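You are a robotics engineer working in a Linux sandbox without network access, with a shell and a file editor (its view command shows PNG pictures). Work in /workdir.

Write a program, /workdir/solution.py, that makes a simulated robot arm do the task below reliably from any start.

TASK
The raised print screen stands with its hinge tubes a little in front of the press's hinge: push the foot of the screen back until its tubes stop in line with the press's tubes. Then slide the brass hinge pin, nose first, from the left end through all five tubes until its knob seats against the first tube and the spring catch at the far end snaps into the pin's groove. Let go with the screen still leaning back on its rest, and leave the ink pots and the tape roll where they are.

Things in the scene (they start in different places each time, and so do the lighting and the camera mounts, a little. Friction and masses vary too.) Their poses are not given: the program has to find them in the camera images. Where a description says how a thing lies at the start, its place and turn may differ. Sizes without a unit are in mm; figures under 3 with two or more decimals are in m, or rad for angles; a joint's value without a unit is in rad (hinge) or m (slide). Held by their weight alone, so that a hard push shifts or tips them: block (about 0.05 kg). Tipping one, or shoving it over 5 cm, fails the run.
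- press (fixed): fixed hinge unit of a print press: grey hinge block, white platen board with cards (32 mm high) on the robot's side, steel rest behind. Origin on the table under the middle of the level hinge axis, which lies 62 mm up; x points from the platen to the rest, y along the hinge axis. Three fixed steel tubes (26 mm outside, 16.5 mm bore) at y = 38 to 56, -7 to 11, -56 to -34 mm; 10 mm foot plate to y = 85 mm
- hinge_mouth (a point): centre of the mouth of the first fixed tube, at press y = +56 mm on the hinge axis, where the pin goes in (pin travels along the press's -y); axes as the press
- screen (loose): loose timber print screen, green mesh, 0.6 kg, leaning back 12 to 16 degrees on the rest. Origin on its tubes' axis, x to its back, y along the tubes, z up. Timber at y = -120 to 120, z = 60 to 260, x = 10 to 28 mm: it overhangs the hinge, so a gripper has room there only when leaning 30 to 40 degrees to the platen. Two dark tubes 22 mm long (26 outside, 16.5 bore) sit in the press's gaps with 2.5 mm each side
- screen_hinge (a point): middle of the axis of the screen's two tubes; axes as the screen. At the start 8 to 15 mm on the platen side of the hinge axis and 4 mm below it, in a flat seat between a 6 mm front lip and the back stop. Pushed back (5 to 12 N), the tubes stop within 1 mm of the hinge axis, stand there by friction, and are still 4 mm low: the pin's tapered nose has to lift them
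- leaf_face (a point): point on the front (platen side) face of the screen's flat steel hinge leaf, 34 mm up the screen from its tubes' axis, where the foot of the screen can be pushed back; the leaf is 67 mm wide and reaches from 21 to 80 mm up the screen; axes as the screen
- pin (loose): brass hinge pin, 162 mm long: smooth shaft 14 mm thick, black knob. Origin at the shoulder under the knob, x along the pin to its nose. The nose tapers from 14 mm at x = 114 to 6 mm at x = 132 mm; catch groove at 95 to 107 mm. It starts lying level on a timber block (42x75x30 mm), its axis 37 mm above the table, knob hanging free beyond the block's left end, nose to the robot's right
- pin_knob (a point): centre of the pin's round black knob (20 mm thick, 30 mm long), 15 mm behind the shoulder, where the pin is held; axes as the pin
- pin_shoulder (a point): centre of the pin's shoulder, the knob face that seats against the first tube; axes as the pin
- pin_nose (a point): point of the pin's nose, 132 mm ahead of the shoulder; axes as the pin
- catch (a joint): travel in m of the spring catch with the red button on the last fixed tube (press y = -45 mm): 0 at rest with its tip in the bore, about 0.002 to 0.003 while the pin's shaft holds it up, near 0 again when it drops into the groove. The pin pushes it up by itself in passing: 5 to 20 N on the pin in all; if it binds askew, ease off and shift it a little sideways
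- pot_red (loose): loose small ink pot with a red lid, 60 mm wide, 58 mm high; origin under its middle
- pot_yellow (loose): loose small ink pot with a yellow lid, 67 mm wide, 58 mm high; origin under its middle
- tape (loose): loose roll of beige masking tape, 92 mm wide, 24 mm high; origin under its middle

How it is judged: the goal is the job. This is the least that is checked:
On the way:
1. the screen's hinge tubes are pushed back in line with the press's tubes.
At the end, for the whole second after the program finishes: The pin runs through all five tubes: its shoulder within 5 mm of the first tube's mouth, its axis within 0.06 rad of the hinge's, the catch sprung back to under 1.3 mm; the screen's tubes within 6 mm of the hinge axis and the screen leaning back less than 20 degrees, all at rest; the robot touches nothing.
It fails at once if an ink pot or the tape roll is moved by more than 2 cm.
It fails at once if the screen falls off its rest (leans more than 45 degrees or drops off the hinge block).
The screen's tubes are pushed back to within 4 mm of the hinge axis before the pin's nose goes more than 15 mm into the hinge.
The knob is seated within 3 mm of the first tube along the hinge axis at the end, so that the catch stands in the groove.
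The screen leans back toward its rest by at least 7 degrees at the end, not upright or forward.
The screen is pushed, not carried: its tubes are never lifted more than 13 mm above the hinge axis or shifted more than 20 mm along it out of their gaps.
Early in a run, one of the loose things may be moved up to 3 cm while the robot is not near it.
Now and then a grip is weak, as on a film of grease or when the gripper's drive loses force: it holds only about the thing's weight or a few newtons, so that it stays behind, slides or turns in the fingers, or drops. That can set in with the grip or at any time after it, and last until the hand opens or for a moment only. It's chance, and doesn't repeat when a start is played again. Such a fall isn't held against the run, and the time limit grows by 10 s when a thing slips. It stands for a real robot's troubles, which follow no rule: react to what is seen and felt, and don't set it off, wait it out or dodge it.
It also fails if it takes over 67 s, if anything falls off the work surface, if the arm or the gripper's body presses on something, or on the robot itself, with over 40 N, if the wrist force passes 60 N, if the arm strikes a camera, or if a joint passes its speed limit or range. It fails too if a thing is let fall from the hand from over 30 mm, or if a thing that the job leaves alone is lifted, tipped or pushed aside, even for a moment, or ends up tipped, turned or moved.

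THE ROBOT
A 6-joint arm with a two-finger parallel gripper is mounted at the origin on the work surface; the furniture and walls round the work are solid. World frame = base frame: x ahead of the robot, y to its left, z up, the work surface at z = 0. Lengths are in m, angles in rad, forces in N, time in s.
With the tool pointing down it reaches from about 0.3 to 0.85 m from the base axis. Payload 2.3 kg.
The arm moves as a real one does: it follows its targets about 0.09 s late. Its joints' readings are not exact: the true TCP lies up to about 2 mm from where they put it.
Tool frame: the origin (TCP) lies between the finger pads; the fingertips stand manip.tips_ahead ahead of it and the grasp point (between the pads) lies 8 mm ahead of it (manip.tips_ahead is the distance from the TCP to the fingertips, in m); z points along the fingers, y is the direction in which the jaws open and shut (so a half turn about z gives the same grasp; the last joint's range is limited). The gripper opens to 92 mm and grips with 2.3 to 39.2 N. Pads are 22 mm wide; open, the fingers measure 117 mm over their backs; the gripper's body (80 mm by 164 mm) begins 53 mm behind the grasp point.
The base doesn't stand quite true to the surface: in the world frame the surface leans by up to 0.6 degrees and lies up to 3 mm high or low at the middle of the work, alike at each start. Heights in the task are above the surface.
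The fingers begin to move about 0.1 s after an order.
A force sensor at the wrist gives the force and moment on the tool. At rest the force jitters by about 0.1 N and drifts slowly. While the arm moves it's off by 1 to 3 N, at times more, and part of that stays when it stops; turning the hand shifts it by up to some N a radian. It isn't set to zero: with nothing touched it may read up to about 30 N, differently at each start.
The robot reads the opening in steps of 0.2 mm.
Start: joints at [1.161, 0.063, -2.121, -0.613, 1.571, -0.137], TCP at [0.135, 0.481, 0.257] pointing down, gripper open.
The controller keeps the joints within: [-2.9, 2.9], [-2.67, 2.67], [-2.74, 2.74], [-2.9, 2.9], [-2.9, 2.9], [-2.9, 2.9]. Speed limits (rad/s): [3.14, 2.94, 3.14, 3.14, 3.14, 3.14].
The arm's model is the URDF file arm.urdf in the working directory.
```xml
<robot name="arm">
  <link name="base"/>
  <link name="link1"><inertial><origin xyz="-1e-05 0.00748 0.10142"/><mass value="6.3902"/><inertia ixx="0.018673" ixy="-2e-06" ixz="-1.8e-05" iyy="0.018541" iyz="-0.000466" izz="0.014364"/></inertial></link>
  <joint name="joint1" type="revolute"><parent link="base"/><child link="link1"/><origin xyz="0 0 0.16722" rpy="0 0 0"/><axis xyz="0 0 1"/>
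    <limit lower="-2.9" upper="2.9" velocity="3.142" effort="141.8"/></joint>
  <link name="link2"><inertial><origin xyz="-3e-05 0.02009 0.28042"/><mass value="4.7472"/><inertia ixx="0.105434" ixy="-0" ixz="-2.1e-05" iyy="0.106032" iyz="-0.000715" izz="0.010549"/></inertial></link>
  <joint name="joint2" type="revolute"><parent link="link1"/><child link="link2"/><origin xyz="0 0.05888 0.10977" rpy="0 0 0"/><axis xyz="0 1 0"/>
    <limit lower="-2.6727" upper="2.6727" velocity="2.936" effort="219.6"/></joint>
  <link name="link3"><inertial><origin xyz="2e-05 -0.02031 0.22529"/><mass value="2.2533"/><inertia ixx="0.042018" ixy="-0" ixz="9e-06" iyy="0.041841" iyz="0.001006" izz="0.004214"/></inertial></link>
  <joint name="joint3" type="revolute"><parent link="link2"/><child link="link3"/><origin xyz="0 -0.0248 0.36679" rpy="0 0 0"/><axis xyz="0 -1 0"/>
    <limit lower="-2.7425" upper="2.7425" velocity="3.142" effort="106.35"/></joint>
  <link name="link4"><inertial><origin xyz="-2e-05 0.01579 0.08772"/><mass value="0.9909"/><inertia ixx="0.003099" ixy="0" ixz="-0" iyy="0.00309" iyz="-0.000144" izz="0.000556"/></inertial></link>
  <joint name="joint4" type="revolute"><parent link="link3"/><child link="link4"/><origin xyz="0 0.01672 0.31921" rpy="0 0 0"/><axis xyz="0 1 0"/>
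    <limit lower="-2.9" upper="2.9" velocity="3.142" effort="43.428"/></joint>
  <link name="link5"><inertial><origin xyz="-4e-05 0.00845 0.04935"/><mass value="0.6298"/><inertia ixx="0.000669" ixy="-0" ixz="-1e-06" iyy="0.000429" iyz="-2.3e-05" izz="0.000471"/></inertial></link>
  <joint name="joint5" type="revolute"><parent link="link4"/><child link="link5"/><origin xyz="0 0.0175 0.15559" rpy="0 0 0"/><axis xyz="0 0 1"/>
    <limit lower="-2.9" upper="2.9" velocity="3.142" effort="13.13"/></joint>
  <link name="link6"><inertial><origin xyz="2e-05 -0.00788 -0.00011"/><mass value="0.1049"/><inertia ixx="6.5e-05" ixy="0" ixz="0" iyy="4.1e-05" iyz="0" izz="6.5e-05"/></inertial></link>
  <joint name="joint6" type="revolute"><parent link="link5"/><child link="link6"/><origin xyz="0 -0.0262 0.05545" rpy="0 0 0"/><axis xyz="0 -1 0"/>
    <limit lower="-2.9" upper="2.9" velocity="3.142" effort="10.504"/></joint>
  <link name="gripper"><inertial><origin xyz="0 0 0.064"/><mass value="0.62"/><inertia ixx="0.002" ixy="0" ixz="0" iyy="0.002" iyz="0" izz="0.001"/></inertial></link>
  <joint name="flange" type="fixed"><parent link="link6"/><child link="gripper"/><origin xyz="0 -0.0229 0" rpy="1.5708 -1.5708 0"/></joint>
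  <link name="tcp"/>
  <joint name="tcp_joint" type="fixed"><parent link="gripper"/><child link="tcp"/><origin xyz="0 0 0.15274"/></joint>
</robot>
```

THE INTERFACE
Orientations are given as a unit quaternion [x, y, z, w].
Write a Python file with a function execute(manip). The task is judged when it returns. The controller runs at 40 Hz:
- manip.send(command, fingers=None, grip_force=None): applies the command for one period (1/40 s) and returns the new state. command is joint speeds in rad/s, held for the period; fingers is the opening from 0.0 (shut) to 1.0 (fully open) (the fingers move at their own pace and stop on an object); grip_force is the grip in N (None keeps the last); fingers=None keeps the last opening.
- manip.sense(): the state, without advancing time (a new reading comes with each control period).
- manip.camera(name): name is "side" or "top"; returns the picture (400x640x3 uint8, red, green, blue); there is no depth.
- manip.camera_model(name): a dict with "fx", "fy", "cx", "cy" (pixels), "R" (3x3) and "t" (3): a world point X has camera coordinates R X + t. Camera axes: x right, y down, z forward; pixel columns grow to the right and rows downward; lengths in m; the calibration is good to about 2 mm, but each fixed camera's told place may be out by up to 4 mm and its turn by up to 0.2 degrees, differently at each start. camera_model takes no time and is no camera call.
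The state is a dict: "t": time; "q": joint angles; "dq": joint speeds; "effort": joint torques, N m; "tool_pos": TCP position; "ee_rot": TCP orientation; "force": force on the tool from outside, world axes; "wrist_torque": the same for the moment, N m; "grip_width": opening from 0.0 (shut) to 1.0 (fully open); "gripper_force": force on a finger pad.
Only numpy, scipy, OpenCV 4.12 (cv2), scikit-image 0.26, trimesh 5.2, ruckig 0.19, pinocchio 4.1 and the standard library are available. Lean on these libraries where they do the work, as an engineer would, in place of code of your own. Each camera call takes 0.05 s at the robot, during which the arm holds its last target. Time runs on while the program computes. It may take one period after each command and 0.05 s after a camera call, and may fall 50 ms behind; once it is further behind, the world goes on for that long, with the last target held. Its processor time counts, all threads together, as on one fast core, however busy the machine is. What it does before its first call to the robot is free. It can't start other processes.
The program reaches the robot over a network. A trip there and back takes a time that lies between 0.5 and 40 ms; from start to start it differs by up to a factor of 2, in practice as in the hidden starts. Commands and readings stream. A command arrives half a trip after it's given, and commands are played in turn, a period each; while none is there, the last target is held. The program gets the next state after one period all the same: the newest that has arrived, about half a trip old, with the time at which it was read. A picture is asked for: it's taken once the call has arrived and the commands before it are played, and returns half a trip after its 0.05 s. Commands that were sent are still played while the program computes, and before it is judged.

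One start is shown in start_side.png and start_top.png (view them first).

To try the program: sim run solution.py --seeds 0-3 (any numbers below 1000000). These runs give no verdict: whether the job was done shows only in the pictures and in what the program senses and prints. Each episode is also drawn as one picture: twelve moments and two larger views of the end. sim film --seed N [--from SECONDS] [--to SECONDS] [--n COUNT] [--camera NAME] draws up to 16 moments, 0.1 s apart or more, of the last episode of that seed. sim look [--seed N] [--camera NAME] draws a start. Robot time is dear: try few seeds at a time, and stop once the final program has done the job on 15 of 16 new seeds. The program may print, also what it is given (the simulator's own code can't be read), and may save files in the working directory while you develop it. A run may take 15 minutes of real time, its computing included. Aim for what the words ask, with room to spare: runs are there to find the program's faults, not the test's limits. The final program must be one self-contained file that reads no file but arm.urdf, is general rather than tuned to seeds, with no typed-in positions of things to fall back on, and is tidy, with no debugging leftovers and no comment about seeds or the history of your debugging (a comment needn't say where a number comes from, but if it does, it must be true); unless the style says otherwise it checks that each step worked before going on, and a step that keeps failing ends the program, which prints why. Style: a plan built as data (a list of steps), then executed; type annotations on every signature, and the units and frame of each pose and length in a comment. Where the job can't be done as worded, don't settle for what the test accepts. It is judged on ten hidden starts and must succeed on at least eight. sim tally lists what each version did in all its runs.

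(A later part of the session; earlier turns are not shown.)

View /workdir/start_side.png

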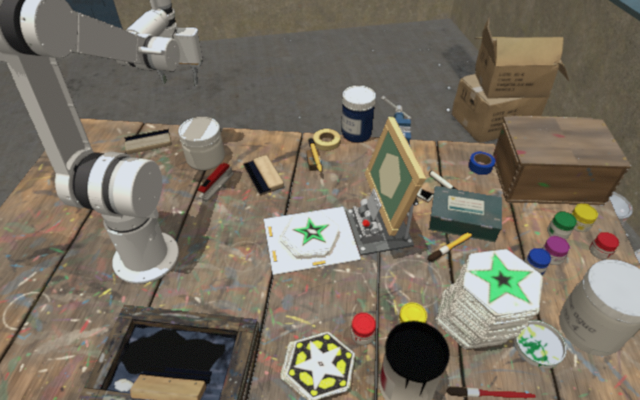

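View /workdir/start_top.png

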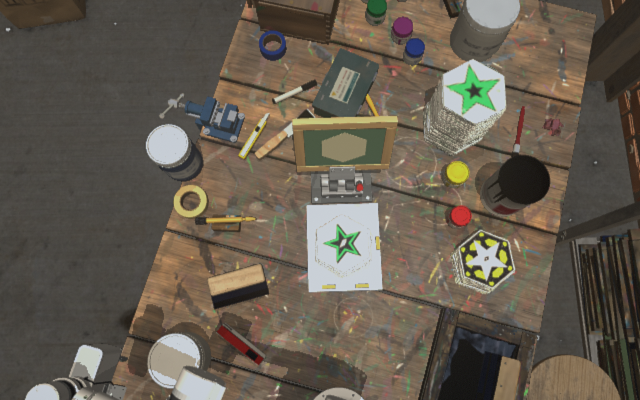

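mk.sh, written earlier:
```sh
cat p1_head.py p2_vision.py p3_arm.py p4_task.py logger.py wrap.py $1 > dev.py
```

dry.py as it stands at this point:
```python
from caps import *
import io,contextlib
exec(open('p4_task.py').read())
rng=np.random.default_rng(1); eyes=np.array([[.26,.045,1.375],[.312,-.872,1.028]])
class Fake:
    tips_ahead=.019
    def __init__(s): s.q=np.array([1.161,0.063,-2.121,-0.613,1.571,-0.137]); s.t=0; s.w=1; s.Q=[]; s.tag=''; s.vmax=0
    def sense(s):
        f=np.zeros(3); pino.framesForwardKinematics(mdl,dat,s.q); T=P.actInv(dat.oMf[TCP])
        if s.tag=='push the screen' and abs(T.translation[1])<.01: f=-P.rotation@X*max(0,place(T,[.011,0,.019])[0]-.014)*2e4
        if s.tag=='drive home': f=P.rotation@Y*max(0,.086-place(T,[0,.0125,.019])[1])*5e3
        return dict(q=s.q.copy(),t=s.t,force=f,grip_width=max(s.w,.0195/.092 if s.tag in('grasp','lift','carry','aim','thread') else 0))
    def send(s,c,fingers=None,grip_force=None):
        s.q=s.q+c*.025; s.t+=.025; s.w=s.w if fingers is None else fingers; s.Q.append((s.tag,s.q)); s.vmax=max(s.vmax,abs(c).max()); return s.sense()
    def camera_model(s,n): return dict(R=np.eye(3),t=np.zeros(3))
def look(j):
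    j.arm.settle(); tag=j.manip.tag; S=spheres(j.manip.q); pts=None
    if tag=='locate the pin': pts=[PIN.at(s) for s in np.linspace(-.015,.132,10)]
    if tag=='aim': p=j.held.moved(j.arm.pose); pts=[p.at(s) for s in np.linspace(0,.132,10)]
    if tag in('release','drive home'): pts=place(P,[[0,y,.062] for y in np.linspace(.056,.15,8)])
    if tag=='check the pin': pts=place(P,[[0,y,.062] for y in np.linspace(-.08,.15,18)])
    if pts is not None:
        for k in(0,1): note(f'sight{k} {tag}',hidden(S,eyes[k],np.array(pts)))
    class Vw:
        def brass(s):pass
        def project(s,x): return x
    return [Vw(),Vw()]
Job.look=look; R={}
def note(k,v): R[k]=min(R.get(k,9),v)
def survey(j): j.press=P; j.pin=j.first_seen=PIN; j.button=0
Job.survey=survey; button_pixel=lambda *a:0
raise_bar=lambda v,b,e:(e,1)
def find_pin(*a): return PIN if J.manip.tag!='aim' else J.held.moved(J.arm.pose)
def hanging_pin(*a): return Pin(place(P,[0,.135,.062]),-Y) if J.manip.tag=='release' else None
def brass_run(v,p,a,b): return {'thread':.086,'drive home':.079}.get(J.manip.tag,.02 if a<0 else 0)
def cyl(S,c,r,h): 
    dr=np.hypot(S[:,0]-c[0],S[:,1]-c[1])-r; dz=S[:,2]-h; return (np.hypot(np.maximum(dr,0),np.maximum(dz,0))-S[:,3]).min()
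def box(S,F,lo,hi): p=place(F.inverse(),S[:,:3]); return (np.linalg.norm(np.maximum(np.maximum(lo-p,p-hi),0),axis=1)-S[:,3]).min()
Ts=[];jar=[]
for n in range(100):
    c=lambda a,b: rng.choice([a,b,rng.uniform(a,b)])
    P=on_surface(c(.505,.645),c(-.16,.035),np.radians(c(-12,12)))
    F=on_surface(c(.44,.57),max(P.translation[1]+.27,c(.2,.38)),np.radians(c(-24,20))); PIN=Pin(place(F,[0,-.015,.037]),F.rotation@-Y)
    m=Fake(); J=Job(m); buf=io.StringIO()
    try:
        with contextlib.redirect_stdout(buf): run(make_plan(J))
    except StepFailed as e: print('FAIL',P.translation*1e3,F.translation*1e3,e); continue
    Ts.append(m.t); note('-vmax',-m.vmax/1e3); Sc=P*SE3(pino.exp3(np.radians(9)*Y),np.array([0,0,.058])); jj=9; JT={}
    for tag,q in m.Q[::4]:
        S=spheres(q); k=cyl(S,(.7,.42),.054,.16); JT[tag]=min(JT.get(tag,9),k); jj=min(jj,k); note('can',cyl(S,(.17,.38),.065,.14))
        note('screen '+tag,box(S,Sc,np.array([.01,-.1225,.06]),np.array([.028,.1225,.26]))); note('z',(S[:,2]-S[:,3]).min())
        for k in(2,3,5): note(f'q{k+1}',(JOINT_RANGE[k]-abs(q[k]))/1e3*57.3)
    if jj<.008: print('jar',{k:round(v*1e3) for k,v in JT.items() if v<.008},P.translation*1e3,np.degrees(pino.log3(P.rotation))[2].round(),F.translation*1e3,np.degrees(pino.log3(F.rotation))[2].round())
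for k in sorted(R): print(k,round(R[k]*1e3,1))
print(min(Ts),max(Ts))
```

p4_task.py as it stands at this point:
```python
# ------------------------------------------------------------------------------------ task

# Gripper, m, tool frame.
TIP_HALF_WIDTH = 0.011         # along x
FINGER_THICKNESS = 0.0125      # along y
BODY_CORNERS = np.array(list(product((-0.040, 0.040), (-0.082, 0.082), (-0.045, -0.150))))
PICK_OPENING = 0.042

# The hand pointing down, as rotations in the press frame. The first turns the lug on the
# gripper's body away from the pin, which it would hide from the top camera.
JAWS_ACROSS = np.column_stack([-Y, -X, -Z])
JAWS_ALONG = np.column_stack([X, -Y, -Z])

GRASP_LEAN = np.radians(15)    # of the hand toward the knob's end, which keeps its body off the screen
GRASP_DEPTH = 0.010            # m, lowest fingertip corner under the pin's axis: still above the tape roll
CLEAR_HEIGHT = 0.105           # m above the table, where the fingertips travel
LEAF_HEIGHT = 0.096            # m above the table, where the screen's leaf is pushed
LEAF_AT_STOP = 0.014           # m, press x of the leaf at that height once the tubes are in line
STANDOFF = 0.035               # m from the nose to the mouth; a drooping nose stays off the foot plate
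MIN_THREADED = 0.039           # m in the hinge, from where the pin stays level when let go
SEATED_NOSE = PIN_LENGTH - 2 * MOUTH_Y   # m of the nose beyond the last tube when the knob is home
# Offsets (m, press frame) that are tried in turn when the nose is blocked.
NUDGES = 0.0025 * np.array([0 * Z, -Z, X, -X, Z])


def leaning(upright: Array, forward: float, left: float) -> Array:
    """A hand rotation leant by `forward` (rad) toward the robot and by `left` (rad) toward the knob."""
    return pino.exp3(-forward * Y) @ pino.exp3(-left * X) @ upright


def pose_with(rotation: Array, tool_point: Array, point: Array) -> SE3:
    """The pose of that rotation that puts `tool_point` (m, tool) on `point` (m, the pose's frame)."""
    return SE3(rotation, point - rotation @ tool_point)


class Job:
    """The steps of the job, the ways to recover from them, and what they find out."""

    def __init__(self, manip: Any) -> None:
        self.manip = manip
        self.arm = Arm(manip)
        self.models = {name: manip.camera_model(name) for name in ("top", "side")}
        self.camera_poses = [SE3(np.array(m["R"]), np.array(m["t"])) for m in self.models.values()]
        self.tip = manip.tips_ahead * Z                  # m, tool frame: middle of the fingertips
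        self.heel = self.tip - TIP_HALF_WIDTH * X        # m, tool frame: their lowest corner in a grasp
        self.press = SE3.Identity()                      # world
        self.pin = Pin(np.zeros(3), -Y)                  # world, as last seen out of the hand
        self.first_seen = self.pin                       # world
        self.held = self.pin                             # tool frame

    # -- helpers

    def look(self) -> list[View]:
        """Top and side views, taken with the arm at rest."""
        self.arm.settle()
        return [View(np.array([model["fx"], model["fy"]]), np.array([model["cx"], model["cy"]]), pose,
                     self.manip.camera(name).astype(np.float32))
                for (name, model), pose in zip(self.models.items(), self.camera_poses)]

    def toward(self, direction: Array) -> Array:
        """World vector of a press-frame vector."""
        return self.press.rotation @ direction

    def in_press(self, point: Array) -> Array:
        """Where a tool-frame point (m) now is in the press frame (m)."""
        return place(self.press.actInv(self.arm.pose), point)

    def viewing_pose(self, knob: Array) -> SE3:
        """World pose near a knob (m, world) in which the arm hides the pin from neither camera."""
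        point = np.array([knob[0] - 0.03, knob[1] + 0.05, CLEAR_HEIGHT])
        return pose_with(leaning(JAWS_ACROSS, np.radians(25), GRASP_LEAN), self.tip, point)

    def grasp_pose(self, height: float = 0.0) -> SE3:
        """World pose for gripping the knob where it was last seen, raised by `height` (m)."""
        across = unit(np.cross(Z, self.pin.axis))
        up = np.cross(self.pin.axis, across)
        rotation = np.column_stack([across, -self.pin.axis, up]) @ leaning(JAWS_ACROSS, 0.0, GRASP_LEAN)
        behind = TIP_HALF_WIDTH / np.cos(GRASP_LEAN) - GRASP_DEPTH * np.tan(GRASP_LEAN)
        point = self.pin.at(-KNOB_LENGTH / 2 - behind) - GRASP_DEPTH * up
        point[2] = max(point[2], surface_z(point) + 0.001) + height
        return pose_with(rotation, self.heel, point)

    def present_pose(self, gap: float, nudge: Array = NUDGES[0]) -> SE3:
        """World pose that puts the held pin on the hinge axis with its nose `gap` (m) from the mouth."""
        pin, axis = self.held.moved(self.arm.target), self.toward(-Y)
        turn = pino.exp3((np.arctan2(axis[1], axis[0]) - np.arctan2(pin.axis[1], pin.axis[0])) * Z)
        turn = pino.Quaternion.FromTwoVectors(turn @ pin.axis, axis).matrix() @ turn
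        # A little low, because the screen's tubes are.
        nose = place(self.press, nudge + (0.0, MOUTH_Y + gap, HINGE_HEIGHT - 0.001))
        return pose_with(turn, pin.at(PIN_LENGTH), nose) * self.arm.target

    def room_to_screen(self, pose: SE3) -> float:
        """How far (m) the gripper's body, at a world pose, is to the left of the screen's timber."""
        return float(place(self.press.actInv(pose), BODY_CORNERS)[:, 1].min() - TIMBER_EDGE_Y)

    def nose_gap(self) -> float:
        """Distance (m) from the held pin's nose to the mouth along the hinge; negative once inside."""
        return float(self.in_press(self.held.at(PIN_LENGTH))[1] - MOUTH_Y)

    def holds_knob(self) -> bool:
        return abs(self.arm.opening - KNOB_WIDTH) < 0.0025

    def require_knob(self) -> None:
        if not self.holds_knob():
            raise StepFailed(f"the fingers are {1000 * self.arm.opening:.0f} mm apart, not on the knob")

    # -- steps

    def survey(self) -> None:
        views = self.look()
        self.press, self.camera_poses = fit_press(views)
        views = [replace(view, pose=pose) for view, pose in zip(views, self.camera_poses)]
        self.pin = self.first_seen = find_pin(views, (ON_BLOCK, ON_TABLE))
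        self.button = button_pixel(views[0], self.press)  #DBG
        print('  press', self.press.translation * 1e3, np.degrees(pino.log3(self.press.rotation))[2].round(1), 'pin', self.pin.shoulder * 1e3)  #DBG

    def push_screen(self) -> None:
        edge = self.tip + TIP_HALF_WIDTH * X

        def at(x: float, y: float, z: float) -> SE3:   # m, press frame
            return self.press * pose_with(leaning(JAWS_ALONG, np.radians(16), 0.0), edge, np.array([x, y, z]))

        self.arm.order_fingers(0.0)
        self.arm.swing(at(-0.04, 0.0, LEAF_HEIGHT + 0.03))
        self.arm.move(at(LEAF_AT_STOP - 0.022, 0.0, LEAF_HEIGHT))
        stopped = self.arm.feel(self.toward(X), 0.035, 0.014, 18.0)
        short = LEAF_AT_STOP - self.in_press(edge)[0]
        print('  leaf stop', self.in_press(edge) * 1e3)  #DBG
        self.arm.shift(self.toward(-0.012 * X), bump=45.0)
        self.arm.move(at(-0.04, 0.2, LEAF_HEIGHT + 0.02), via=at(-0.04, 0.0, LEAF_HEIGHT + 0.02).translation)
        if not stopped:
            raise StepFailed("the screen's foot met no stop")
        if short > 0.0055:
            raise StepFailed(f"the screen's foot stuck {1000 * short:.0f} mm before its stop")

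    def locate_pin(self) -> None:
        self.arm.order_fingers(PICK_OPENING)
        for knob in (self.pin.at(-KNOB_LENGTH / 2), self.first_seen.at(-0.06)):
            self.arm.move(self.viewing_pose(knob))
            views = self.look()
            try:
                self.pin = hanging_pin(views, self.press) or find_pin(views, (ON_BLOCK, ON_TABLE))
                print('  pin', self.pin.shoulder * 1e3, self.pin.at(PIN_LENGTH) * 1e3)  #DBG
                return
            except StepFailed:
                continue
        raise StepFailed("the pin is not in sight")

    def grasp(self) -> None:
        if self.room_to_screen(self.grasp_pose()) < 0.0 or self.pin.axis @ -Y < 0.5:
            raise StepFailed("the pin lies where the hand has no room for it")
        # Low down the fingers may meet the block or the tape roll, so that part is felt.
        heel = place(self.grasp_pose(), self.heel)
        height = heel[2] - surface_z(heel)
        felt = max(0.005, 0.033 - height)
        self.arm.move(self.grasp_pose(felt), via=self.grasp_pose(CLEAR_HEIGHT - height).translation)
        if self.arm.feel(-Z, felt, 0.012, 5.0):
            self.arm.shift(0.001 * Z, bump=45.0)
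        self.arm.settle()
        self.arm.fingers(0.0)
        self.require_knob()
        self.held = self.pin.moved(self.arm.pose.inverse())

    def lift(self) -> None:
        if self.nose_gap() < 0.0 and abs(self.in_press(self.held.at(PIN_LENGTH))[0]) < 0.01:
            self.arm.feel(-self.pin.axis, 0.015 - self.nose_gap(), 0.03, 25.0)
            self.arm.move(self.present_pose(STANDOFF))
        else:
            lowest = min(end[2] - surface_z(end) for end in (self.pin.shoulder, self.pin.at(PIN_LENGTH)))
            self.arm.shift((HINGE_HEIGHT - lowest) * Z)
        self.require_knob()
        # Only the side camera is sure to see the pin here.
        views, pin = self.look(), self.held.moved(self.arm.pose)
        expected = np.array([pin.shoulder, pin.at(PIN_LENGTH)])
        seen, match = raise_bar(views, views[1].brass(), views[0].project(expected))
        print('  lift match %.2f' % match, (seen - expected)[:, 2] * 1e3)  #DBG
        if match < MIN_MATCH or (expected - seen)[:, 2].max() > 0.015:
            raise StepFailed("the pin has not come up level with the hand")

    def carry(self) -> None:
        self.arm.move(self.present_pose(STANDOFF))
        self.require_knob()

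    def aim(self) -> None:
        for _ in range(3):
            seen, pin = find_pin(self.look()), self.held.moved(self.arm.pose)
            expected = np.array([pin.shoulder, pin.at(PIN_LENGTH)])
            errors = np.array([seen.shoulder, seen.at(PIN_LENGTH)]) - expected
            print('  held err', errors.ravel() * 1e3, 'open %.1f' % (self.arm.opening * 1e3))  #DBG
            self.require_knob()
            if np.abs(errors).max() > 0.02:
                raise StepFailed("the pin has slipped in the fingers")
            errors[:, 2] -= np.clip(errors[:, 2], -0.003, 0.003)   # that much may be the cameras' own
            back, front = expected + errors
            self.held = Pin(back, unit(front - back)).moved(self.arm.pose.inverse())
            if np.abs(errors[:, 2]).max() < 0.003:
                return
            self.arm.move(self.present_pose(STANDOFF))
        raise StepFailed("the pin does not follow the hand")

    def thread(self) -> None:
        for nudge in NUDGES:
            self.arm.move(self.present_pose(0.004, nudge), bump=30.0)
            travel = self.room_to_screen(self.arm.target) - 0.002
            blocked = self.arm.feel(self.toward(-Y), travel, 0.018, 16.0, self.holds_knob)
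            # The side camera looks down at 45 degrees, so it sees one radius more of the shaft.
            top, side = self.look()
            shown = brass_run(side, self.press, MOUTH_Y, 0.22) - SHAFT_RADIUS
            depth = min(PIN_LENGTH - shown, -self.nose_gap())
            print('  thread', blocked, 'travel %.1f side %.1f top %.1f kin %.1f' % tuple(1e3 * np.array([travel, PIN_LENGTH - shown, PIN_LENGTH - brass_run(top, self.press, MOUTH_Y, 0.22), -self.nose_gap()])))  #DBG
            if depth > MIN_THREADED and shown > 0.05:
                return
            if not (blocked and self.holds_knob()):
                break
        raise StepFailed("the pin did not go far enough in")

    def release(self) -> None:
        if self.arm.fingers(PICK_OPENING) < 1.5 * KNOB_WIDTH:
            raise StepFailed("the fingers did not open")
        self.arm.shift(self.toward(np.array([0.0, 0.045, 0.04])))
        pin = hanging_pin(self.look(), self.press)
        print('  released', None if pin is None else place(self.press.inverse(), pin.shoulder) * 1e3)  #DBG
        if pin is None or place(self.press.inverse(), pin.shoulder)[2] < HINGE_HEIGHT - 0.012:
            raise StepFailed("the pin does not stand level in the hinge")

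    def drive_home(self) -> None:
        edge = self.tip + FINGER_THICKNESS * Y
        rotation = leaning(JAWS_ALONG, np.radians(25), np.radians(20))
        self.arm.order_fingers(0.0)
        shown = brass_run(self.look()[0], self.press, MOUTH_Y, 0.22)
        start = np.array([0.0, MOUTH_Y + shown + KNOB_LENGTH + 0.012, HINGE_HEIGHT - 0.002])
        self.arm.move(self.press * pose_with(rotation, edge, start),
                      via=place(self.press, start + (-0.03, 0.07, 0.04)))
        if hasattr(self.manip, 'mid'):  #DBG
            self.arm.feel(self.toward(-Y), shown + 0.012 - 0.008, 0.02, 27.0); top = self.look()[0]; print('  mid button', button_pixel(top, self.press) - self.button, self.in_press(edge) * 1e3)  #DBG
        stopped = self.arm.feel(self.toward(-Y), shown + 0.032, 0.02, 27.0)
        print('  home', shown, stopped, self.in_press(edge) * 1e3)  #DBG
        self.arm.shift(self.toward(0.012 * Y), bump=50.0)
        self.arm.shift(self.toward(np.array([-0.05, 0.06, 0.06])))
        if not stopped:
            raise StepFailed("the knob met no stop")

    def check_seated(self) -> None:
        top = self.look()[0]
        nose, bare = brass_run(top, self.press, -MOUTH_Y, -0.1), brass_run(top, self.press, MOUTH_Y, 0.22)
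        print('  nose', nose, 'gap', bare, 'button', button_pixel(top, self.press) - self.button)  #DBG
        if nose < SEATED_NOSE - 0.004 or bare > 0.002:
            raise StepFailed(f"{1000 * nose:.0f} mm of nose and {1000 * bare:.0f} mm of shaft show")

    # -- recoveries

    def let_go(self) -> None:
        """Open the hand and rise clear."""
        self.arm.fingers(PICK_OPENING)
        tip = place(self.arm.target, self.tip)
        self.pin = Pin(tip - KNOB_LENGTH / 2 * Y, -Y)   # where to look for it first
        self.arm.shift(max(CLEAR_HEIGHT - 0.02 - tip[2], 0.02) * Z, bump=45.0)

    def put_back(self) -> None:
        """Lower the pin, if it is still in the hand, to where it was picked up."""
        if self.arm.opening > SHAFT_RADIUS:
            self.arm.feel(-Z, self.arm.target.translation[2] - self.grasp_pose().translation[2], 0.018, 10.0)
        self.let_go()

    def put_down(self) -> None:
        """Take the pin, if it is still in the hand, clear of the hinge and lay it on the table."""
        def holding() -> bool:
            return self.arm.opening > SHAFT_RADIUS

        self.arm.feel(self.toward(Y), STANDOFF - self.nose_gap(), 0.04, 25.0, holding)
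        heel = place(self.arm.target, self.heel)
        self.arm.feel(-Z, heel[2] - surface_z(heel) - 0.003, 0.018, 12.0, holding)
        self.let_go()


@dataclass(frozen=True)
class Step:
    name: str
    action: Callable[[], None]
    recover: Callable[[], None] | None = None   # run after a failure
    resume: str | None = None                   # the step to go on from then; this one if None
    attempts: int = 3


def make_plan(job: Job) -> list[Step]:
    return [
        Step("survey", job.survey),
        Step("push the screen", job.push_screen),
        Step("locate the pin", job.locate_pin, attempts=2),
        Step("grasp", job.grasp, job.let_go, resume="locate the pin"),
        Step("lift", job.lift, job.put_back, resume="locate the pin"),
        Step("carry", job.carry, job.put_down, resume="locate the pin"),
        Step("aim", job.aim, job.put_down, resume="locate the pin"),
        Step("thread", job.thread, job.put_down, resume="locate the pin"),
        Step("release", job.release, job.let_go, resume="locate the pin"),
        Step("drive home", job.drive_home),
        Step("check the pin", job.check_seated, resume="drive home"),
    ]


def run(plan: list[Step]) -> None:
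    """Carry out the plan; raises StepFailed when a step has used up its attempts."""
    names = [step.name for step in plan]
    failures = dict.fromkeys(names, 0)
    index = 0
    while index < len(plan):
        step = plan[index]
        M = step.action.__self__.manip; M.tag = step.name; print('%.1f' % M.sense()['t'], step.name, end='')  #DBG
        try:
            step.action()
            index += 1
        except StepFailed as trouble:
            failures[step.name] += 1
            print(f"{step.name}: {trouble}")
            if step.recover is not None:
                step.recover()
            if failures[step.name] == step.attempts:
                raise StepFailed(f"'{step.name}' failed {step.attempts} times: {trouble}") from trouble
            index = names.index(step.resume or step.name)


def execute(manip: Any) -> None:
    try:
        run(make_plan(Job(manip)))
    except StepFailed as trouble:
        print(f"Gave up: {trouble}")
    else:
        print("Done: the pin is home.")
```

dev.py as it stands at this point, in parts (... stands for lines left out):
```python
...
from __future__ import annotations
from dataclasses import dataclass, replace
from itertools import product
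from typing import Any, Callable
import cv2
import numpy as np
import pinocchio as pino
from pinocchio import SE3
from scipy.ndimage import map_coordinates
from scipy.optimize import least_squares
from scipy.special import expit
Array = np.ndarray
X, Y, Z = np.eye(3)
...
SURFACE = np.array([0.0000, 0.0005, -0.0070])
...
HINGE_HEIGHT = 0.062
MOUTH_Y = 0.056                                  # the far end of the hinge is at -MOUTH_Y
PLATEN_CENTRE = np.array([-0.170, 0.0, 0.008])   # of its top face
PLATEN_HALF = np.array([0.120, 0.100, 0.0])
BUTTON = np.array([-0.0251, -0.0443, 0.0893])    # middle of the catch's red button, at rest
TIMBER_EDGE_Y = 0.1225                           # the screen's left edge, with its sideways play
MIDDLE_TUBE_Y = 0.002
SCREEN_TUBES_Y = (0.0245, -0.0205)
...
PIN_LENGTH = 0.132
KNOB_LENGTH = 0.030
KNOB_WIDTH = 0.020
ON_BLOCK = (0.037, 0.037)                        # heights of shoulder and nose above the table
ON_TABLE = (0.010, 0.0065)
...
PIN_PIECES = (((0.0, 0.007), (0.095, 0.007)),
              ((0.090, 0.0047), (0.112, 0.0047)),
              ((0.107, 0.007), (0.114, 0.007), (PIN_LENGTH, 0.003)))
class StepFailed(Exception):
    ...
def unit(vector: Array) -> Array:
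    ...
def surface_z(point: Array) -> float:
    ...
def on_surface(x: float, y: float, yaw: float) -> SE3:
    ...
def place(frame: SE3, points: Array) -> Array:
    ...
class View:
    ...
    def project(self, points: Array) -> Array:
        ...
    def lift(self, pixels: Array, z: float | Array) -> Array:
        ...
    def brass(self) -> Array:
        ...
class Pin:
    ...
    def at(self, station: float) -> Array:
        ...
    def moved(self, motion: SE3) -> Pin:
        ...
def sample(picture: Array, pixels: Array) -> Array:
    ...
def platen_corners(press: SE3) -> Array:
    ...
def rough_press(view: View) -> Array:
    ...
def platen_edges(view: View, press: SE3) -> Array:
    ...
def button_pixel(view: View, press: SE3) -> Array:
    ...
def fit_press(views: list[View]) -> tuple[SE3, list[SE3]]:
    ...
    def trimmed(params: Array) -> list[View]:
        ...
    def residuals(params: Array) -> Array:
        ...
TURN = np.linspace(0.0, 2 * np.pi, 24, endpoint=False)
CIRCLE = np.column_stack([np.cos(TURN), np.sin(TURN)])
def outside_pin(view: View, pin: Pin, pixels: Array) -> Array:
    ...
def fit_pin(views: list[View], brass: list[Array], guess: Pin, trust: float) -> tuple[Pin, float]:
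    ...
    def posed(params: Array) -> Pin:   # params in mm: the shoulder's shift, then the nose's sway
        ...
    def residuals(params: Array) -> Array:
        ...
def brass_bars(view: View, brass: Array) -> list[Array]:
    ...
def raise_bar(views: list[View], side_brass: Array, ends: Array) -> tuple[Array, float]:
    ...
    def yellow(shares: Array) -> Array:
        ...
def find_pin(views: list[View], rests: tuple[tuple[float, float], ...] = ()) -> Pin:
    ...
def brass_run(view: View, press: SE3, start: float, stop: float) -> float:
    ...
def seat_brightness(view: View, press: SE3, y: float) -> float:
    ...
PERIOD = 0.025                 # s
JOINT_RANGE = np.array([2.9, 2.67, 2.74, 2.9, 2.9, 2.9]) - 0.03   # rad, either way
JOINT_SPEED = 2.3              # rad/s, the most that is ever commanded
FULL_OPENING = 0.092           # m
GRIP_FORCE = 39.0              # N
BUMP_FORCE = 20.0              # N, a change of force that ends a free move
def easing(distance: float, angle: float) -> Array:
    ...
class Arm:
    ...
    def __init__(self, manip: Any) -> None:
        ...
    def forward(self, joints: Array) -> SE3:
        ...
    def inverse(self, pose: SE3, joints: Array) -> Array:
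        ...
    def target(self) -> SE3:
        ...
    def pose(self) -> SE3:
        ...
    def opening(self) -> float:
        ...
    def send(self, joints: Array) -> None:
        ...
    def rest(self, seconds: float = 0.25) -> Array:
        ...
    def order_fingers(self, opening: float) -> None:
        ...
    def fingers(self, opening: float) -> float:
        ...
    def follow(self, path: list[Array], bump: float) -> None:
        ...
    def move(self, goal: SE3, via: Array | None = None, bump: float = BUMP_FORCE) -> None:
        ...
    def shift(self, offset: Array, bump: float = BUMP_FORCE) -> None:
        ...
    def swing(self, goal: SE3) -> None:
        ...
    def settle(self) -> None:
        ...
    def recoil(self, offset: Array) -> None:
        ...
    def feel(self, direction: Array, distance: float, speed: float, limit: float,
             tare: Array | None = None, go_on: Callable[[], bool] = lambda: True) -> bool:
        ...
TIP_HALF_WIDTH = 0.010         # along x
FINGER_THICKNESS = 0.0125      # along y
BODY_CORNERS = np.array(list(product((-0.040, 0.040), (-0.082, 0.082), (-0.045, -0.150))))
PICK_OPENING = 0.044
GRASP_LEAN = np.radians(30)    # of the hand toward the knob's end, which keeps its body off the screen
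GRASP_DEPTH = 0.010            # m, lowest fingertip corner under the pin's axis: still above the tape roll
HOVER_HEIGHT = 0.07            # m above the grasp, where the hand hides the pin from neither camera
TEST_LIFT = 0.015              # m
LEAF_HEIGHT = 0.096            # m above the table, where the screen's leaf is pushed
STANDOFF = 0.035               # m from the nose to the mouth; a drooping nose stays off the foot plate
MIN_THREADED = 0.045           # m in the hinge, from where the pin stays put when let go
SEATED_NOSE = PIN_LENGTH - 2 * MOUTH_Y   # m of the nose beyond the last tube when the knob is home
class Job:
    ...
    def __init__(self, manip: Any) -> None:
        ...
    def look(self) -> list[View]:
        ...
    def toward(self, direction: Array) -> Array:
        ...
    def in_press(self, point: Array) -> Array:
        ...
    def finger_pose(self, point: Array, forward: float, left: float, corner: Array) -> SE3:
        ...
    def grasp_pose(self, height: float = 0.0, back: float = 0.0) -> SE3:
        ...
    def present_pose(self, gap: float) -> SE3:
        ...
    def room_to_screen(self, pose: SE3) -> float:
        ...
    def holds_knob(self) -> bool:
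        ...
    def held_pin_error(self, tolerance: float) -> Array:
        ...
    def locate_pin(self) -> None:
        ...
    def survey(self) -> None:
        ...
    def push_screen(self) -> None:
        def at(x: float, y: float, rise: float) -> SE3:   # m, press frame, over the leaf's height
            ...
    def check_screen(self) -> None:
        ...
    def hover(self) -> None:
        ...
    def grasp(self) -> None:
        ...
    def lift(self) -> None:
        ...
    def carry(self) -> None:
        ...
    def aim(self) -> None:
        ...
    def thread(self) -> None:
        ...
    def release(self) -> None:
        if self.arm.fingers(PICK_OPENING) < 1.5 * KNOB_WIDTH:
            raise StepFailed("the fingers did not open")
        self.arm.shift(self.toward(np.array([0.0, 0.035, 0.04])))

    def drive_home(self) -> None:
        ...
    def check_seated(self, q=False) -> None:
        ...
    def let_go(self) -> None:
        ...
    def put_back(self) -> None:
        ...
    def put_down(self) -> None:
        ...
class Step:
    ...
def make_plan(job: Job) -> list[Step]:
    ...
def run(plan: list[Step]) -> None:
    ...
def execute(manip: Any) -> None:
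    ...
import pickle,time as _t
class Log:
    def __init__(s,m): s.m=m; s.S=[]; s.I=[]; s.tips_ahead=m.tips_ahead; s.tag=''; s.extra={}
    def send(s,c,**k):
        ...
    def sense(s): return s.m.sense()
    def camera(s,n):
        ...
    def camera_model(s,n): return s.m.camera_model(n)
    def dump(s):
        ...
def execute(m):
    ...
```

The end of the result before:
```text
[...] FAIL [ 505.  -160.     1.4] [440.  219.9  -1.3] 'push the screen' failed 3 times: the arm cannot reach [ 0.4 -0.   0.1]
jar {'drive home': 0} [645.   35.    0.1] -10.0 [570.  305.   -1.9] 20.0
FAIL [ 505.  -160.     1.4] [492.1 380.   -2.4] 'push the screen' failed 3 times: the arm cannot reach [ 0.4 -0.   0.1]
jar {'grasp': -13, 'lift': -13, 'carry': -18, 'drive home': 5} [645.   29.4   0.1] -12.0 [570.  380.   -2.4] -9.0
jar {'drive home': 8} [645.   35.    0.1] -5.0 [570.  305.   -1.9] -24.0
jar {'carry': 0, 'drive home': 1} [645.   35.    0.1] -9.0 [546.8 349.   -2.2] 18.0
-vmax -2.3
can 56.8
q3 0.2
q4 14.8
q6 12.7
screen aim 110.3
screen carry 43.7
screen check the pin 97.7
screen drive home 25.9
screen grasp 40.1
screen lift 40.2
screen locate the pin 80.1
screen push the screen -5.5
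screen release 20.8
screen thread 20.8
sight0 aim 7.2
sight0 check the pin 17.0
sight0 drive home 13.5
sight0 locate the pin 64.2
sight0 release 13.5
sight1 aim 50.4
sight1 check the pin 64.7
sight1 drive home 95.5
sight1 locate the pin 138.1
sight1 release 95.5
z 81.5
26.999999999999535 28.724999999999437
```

```bash
cd /workdir; python3 - <<'E'
s=open('p4_task.py').read()
a=s.index("        self.arm.order_fingers(0.0)\n        self.arm.swing"); b=s.index("        stopped = self.arm.feel(self.toward(X)")
s=s[:a]+'''        beside, before = at(-0.02, 0.22, LEAF_HEIGHT + 0.03), at(-0.06, 0.0, LEAF_HEIGHT + 0.03).translation
        self.arm.order_fingers(0.0)
        self.arm.swing(beside)
        self.arm.move(at(LEAF_AT_STOP - 0.024, 0.0, LEAF_HEIGHT), via=before)
'''+s[b:]
s=s.replace("self.arm.move(at(-0.04, 0.2, LEAF_HEIGHT + 0.02), via=at(-0.04, 0.0, LEAF_HEIGHT + 0.02).translation)","self.arm.move(beside, via=before)")
s=s.replace("[0.0, 0.045, 0.04]","[0.0, 0.035, 0.04]").replace("(-0.03, 0.07, 0.04)","(-0.04, 0.04, 0.04)")
open('p4_task.py','w').write(s)
E
OMP_NUM_THREADS=1 python3 dry.py | grep -v "^jar {'grasp"; sed -i '/#VDBG/d' p2_vision.py;  echo "Log.mid=1" > x.py; sh mk.sh x.py; sim run dev.py --seeds 2; sh mk.sh;  sim run dev.py --seeds 106,111,123,103
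```

```text
jar {'drive home': 8} [645.   35.    0.1] -12.0 [570.  305.   -1.9] 20.0
jar {'drive home': 7} [645.   35.    0.1] -12.0 [440.  305.   -1.9] -24.0
jar {'carry': 7, 'drive home': 7} [645.   35.    0.1] -12.0 [565.  316.3  -1.9] -24.0
jar {'drive home': 8} [645.   35.    0.1] -12.0 [570.  305.   -1.9] -10.0
jar {'carry': 1} [645.   35.    0.1] -9.0 [546.8 349.   -2.2] 18.0
-vmax -2.3
can 56.8
q3 0.0
q4 10.6
q6 12.7
screen aim 110.3
screen carry 44.4
screen check the pin 97.7
screen drive home 25.9
screen grasp 40.1
screen lift 40.1
screen locate the pin 67.9
screen push the screen 21.7
screen release 20.8
screen thread 20.8
sight0 aim 7.2
sight0 check the pin 17.0
sight0 drive home 15.7
sight0 locate the pin 64.2
sight0 release 15.7
sight1 aim 50.4
sight1 check the pin 64.7
sight1 drive home 87.8
sight1 locate the pin 138.1
sight1 release 87.8
z 81.5
27.749999999999492 29.3499999999994
seed 2: ran (65.43 s, 0.15 s of it while the program computed)
  peaks (forces smoothed over 0.04 s; joint_speed as a share of its limit): {'wrist_N': 25.44, 'joint_speed': 0.68}
  printed:
    0.0 survey  press [608.21 -14.83   0.41] -9.3 pin [532.52 377.67  34.87]
    0.4 push the screen  leaf stop [13.5   0.32 96.74]
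    7.8 locate the pin  pin [532.67 377.47  34.76] [502.87 248.88  35.53]
    10.4 grasp12.9 lift  lift match 0.66 [  4.1  -11.66]
    13.9 carry15.1 aim  held err [ 1.9  -2.1   3.43 -0.28 -1.7  -0.02] open 19.3
    15.4 thread  thread False travel 59.3 side 139.0 top 54.5 kin 55.4
    thread: the pin did not go far enough in
    27.7 locate the pin  pin [645.58 203.33  12.31] [618.23  76.4   36.05]
    29.5 grasp34.2 lift  lift match 0.67 [  3.16 -29.61]
    lift: the pin has not come up level with the hand
    39.7 locate the pin  pin [648.66 203.07  11.28] [618.    76.46  32.57]
    41.6 grasp46.3 lift  lift match 0.67 [  3.16 -30.15]
    lift: the pin has not come up level with the hand
    51.9 locate the pin  pin [651.98 202.85  10.79] [618.05  76.76  30.15]
    53.7 grasp58.4 lift  lift match 0.67 [  3.15 -25.24]
    lift: the pin has not come up level with the hand
    Gave up: 'lift' failed 3 times: the pin has not come up level with the hand
    log data/run_1799220259.977.pk
seed 2 drawn, picture: /workdir/pics/film_21_2.png
1 run
seed 106: stopped at 77.00 s: out of time (77.0 s, 0.1 s of it while the program computed)
  peaks (forces smoothed over 0.04 s; joint_speed as a share of its limit): {'wrist_N': 28.46, 'joint_speed': 0.69}
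  printed:
    0.0 survey  press [ 577.16 -126.52    1.17] 10.8 pin [518.73 262.74  35.52]
    0.4 push the screen  leaf stop [13.94 -1.2  96.52]
    8.6 locate the pin  pin [519.47 262.32  35.45] [507.72 130.85  36.41]
    11.2 grasp13.8 lift  lift match 0.73 [ 3.33 -6.56]
    14.8 carry16.0 aim  held err [-2.16 -0.1  -1.27 -3.19 -0.3  -1.63] open 19.3
    16.4 thread  thread True travel 57.6 side 27.5 top 25.0 kin 24.2
      thread True travel 57.6 side 29.5 top 23.5 kin 24.1
      thread True travel 57.6 side 27.0 top 23.5 kin 23.7
      thread True travel 57.6 side 27.0 top 24.5 kin 24.4
      thread True travel 57.6 side 24.0 top 24.0 kin 23.7
    thread: the pin did not go far enough in
    40.6 locate the pin  pin [535.17  92.82   9.71] [560.57 -36.69   7.1 ]
    42.4 grasp47.1 lift  lift match 0.70 [2.38 2.02]
    48.2 carry48.6 aim  held err [-1.77 -0.97  0.99 -1.25 -0.87  0.99] open 19.3
    48.9 thread  thread True travel 58.8 side 26.5 top 24.0 kin 23.7
      thread True travel 58.8 side 28.0 top 24.0 kin 23.9
      thread True travel 58.8 side 25.5 top 23.5 kin 23.6
      thread False travel 58.8 side 53.5 top 52.5 kin 52.3
    66.9 release  released [  0.05 134.99  61.77]
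    68.5 drive home  home 0.079 True [  0.81 150.95  59.46]
    74.4 check the pin  nose 0.0 gap 0.0665 button [-0. -0.]
    check the pin: 0 mm of nose and 66 mm of shaft show
    75.1 drive homelog data/run_1799220542.225.pk
seed 111: stopped at 67.00 s: out of time (67.0 s, 0.2 s of it while the program computed)
  peaks (forces smoothed over 0.04 s; joint_speed as a share of its limit): {'wrist_N': 25.08, 'joint_speed': 0.7}
  printed:
    0.0 survey  press [547.52  14.76   0.17] -9.6 pin [509.68 322.12  35.16]
    0.5 push the screen  leaf stop [13.93  0.37 96.78]
    7.9 locate the pin  pin [510.5  321.73  35.13] [498.89 190.25  36.  ]
    10.1 grasp12.6 lift  lift match 0.70 [ 6.77 -0.07]
    13.6 carry14.7 aim  held err [ 1.79 -0.78  3.15 -1.15 -0.24  0.87] open 19.3
    15.0 thread  thread False travel 57.2 side 139.0 top 52.0 kin 53.3
    thread: the pin did not go far enough in
    26.5 locate the pin  pin [587.51 234.84  10.86] [566.78 104.98  -0.54]
    27.8 grasp32.2 lift  lift match 0.71 [3.42 5.76]
    33.4 carry34.0 aim  held err [ 2.05 -0.44 -0.18 -0.16  0.22  7.3 ] open 19.3
      held err [-0.19 -0.12  0.5  -0.04 -0.12  2.53] open 19.3
    36.0 thread  thread False travel 55.3 side 139.0 top 50.0 kin 51.4
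    thread: the pin did not go far enough in
    48.0 locate the pin  pin [588.78 232.6   10.26] [563.1  105.11  32.82]
    49.3 grasp54.0 lift  lift match 0.67 [  3.36 -28.22]
    lift: the pin has not come up level with the hand
    59.7 locate the pin  pin [592.65 232.18   9.84] [563.83 104.7   28.34]
    61.0 grasp65.7 lift  lift match 0.68 [  3.41 -24.12]
    lift: the pin has not come up level with the hand
    log data/run_1799220461.439.pk
seed 123: ran (18.08 s, 0.1 s of it while the program computed)
  peaks (forces smoothed over 0.04 s; joint_speed as a share of its limit): {'wrist_N': 20.05, 'joint_speed': 0.35}
  printed:
    0.0 survey  press [ 606.8  -111.6     1.08] -7.3 pin [550.32 322.9   35.13]
    0.4 push the screen  leaf stop [ 3.31 -0.06 96.09]
    push the screen: the screen's foot stuck 11 mm before its stop
    6.9 push the screen  leaf stop [ 3.64 -0.07 96.09]
    push the screen: the screen's foot stuck 10 mm before its stop
    11.8 push the screen  leaf stop [ 3.97 -0.07 96.09]
    push the screen: the screen's foot stuck 10 mm before its stop
    Gave up: 'push the screen' failed 3 times: the screen's foot stuck 10 mm before its stop
    log data/run_1799220319.703.pk
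seed 103: ran (42.92 s, 0.1 s of it while the program computed)
  peaks (forces smoothed over 0.04 s; joint_speed as a share of its limit): {'wrist_N': 29.89, 'joint_speed': 0.68}
  printed:
    0.0 survey  press [610.36 -54.9    0.69] -9.7 pin [562.52 312.99  41.05]
    0.4 push the screen  leaf stop [19.73  0.08 96.92]
    9.1 locate the pin  pin [562.37 312.87  41.34] [551.45 181.38  37.55]
    11.7 grasp14.1 lift  lift match 0.78 [ 2.05 -6.16]
    15.0 carry16.2 aim  held err [-3.2   0.51 -2.63  0.76 -0.11 -3.53] open 18.6
    16.5 thread  thread False travel 56.3 side 53.0 top 50.0 kin 50.8
    21.8 release  released [  0.2  138.57  61.26]
    23.9 drive home  home 0.0825 True [  0.29 125.85  62.66]
    32.4 check the pin  nose 0.0 gap 0.0505 button [-0.02 -0.01]
    check the pin: 0 mm of nose and 50 mm of shaft show
    32.7 drive home  home 0.0505 True [-0.12 76.41 60.28]
    41.3 check the pin  nose 0.019 gap 0.0 button [-0.02 -0.01]
    Done: the pin is home.
    log data/run_1799220451.592.pk
seed 103 drawn, picture: /workdir/pics/film_25_103.png
seed 106 drawn, picture: /workdir/pics/film_25_106.png
seed 111 drawn, picture: /workdir/pics/film_25_111.png
seed 123 drawn, picture: /workdir/pics/film_25_123.png
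4 run
```

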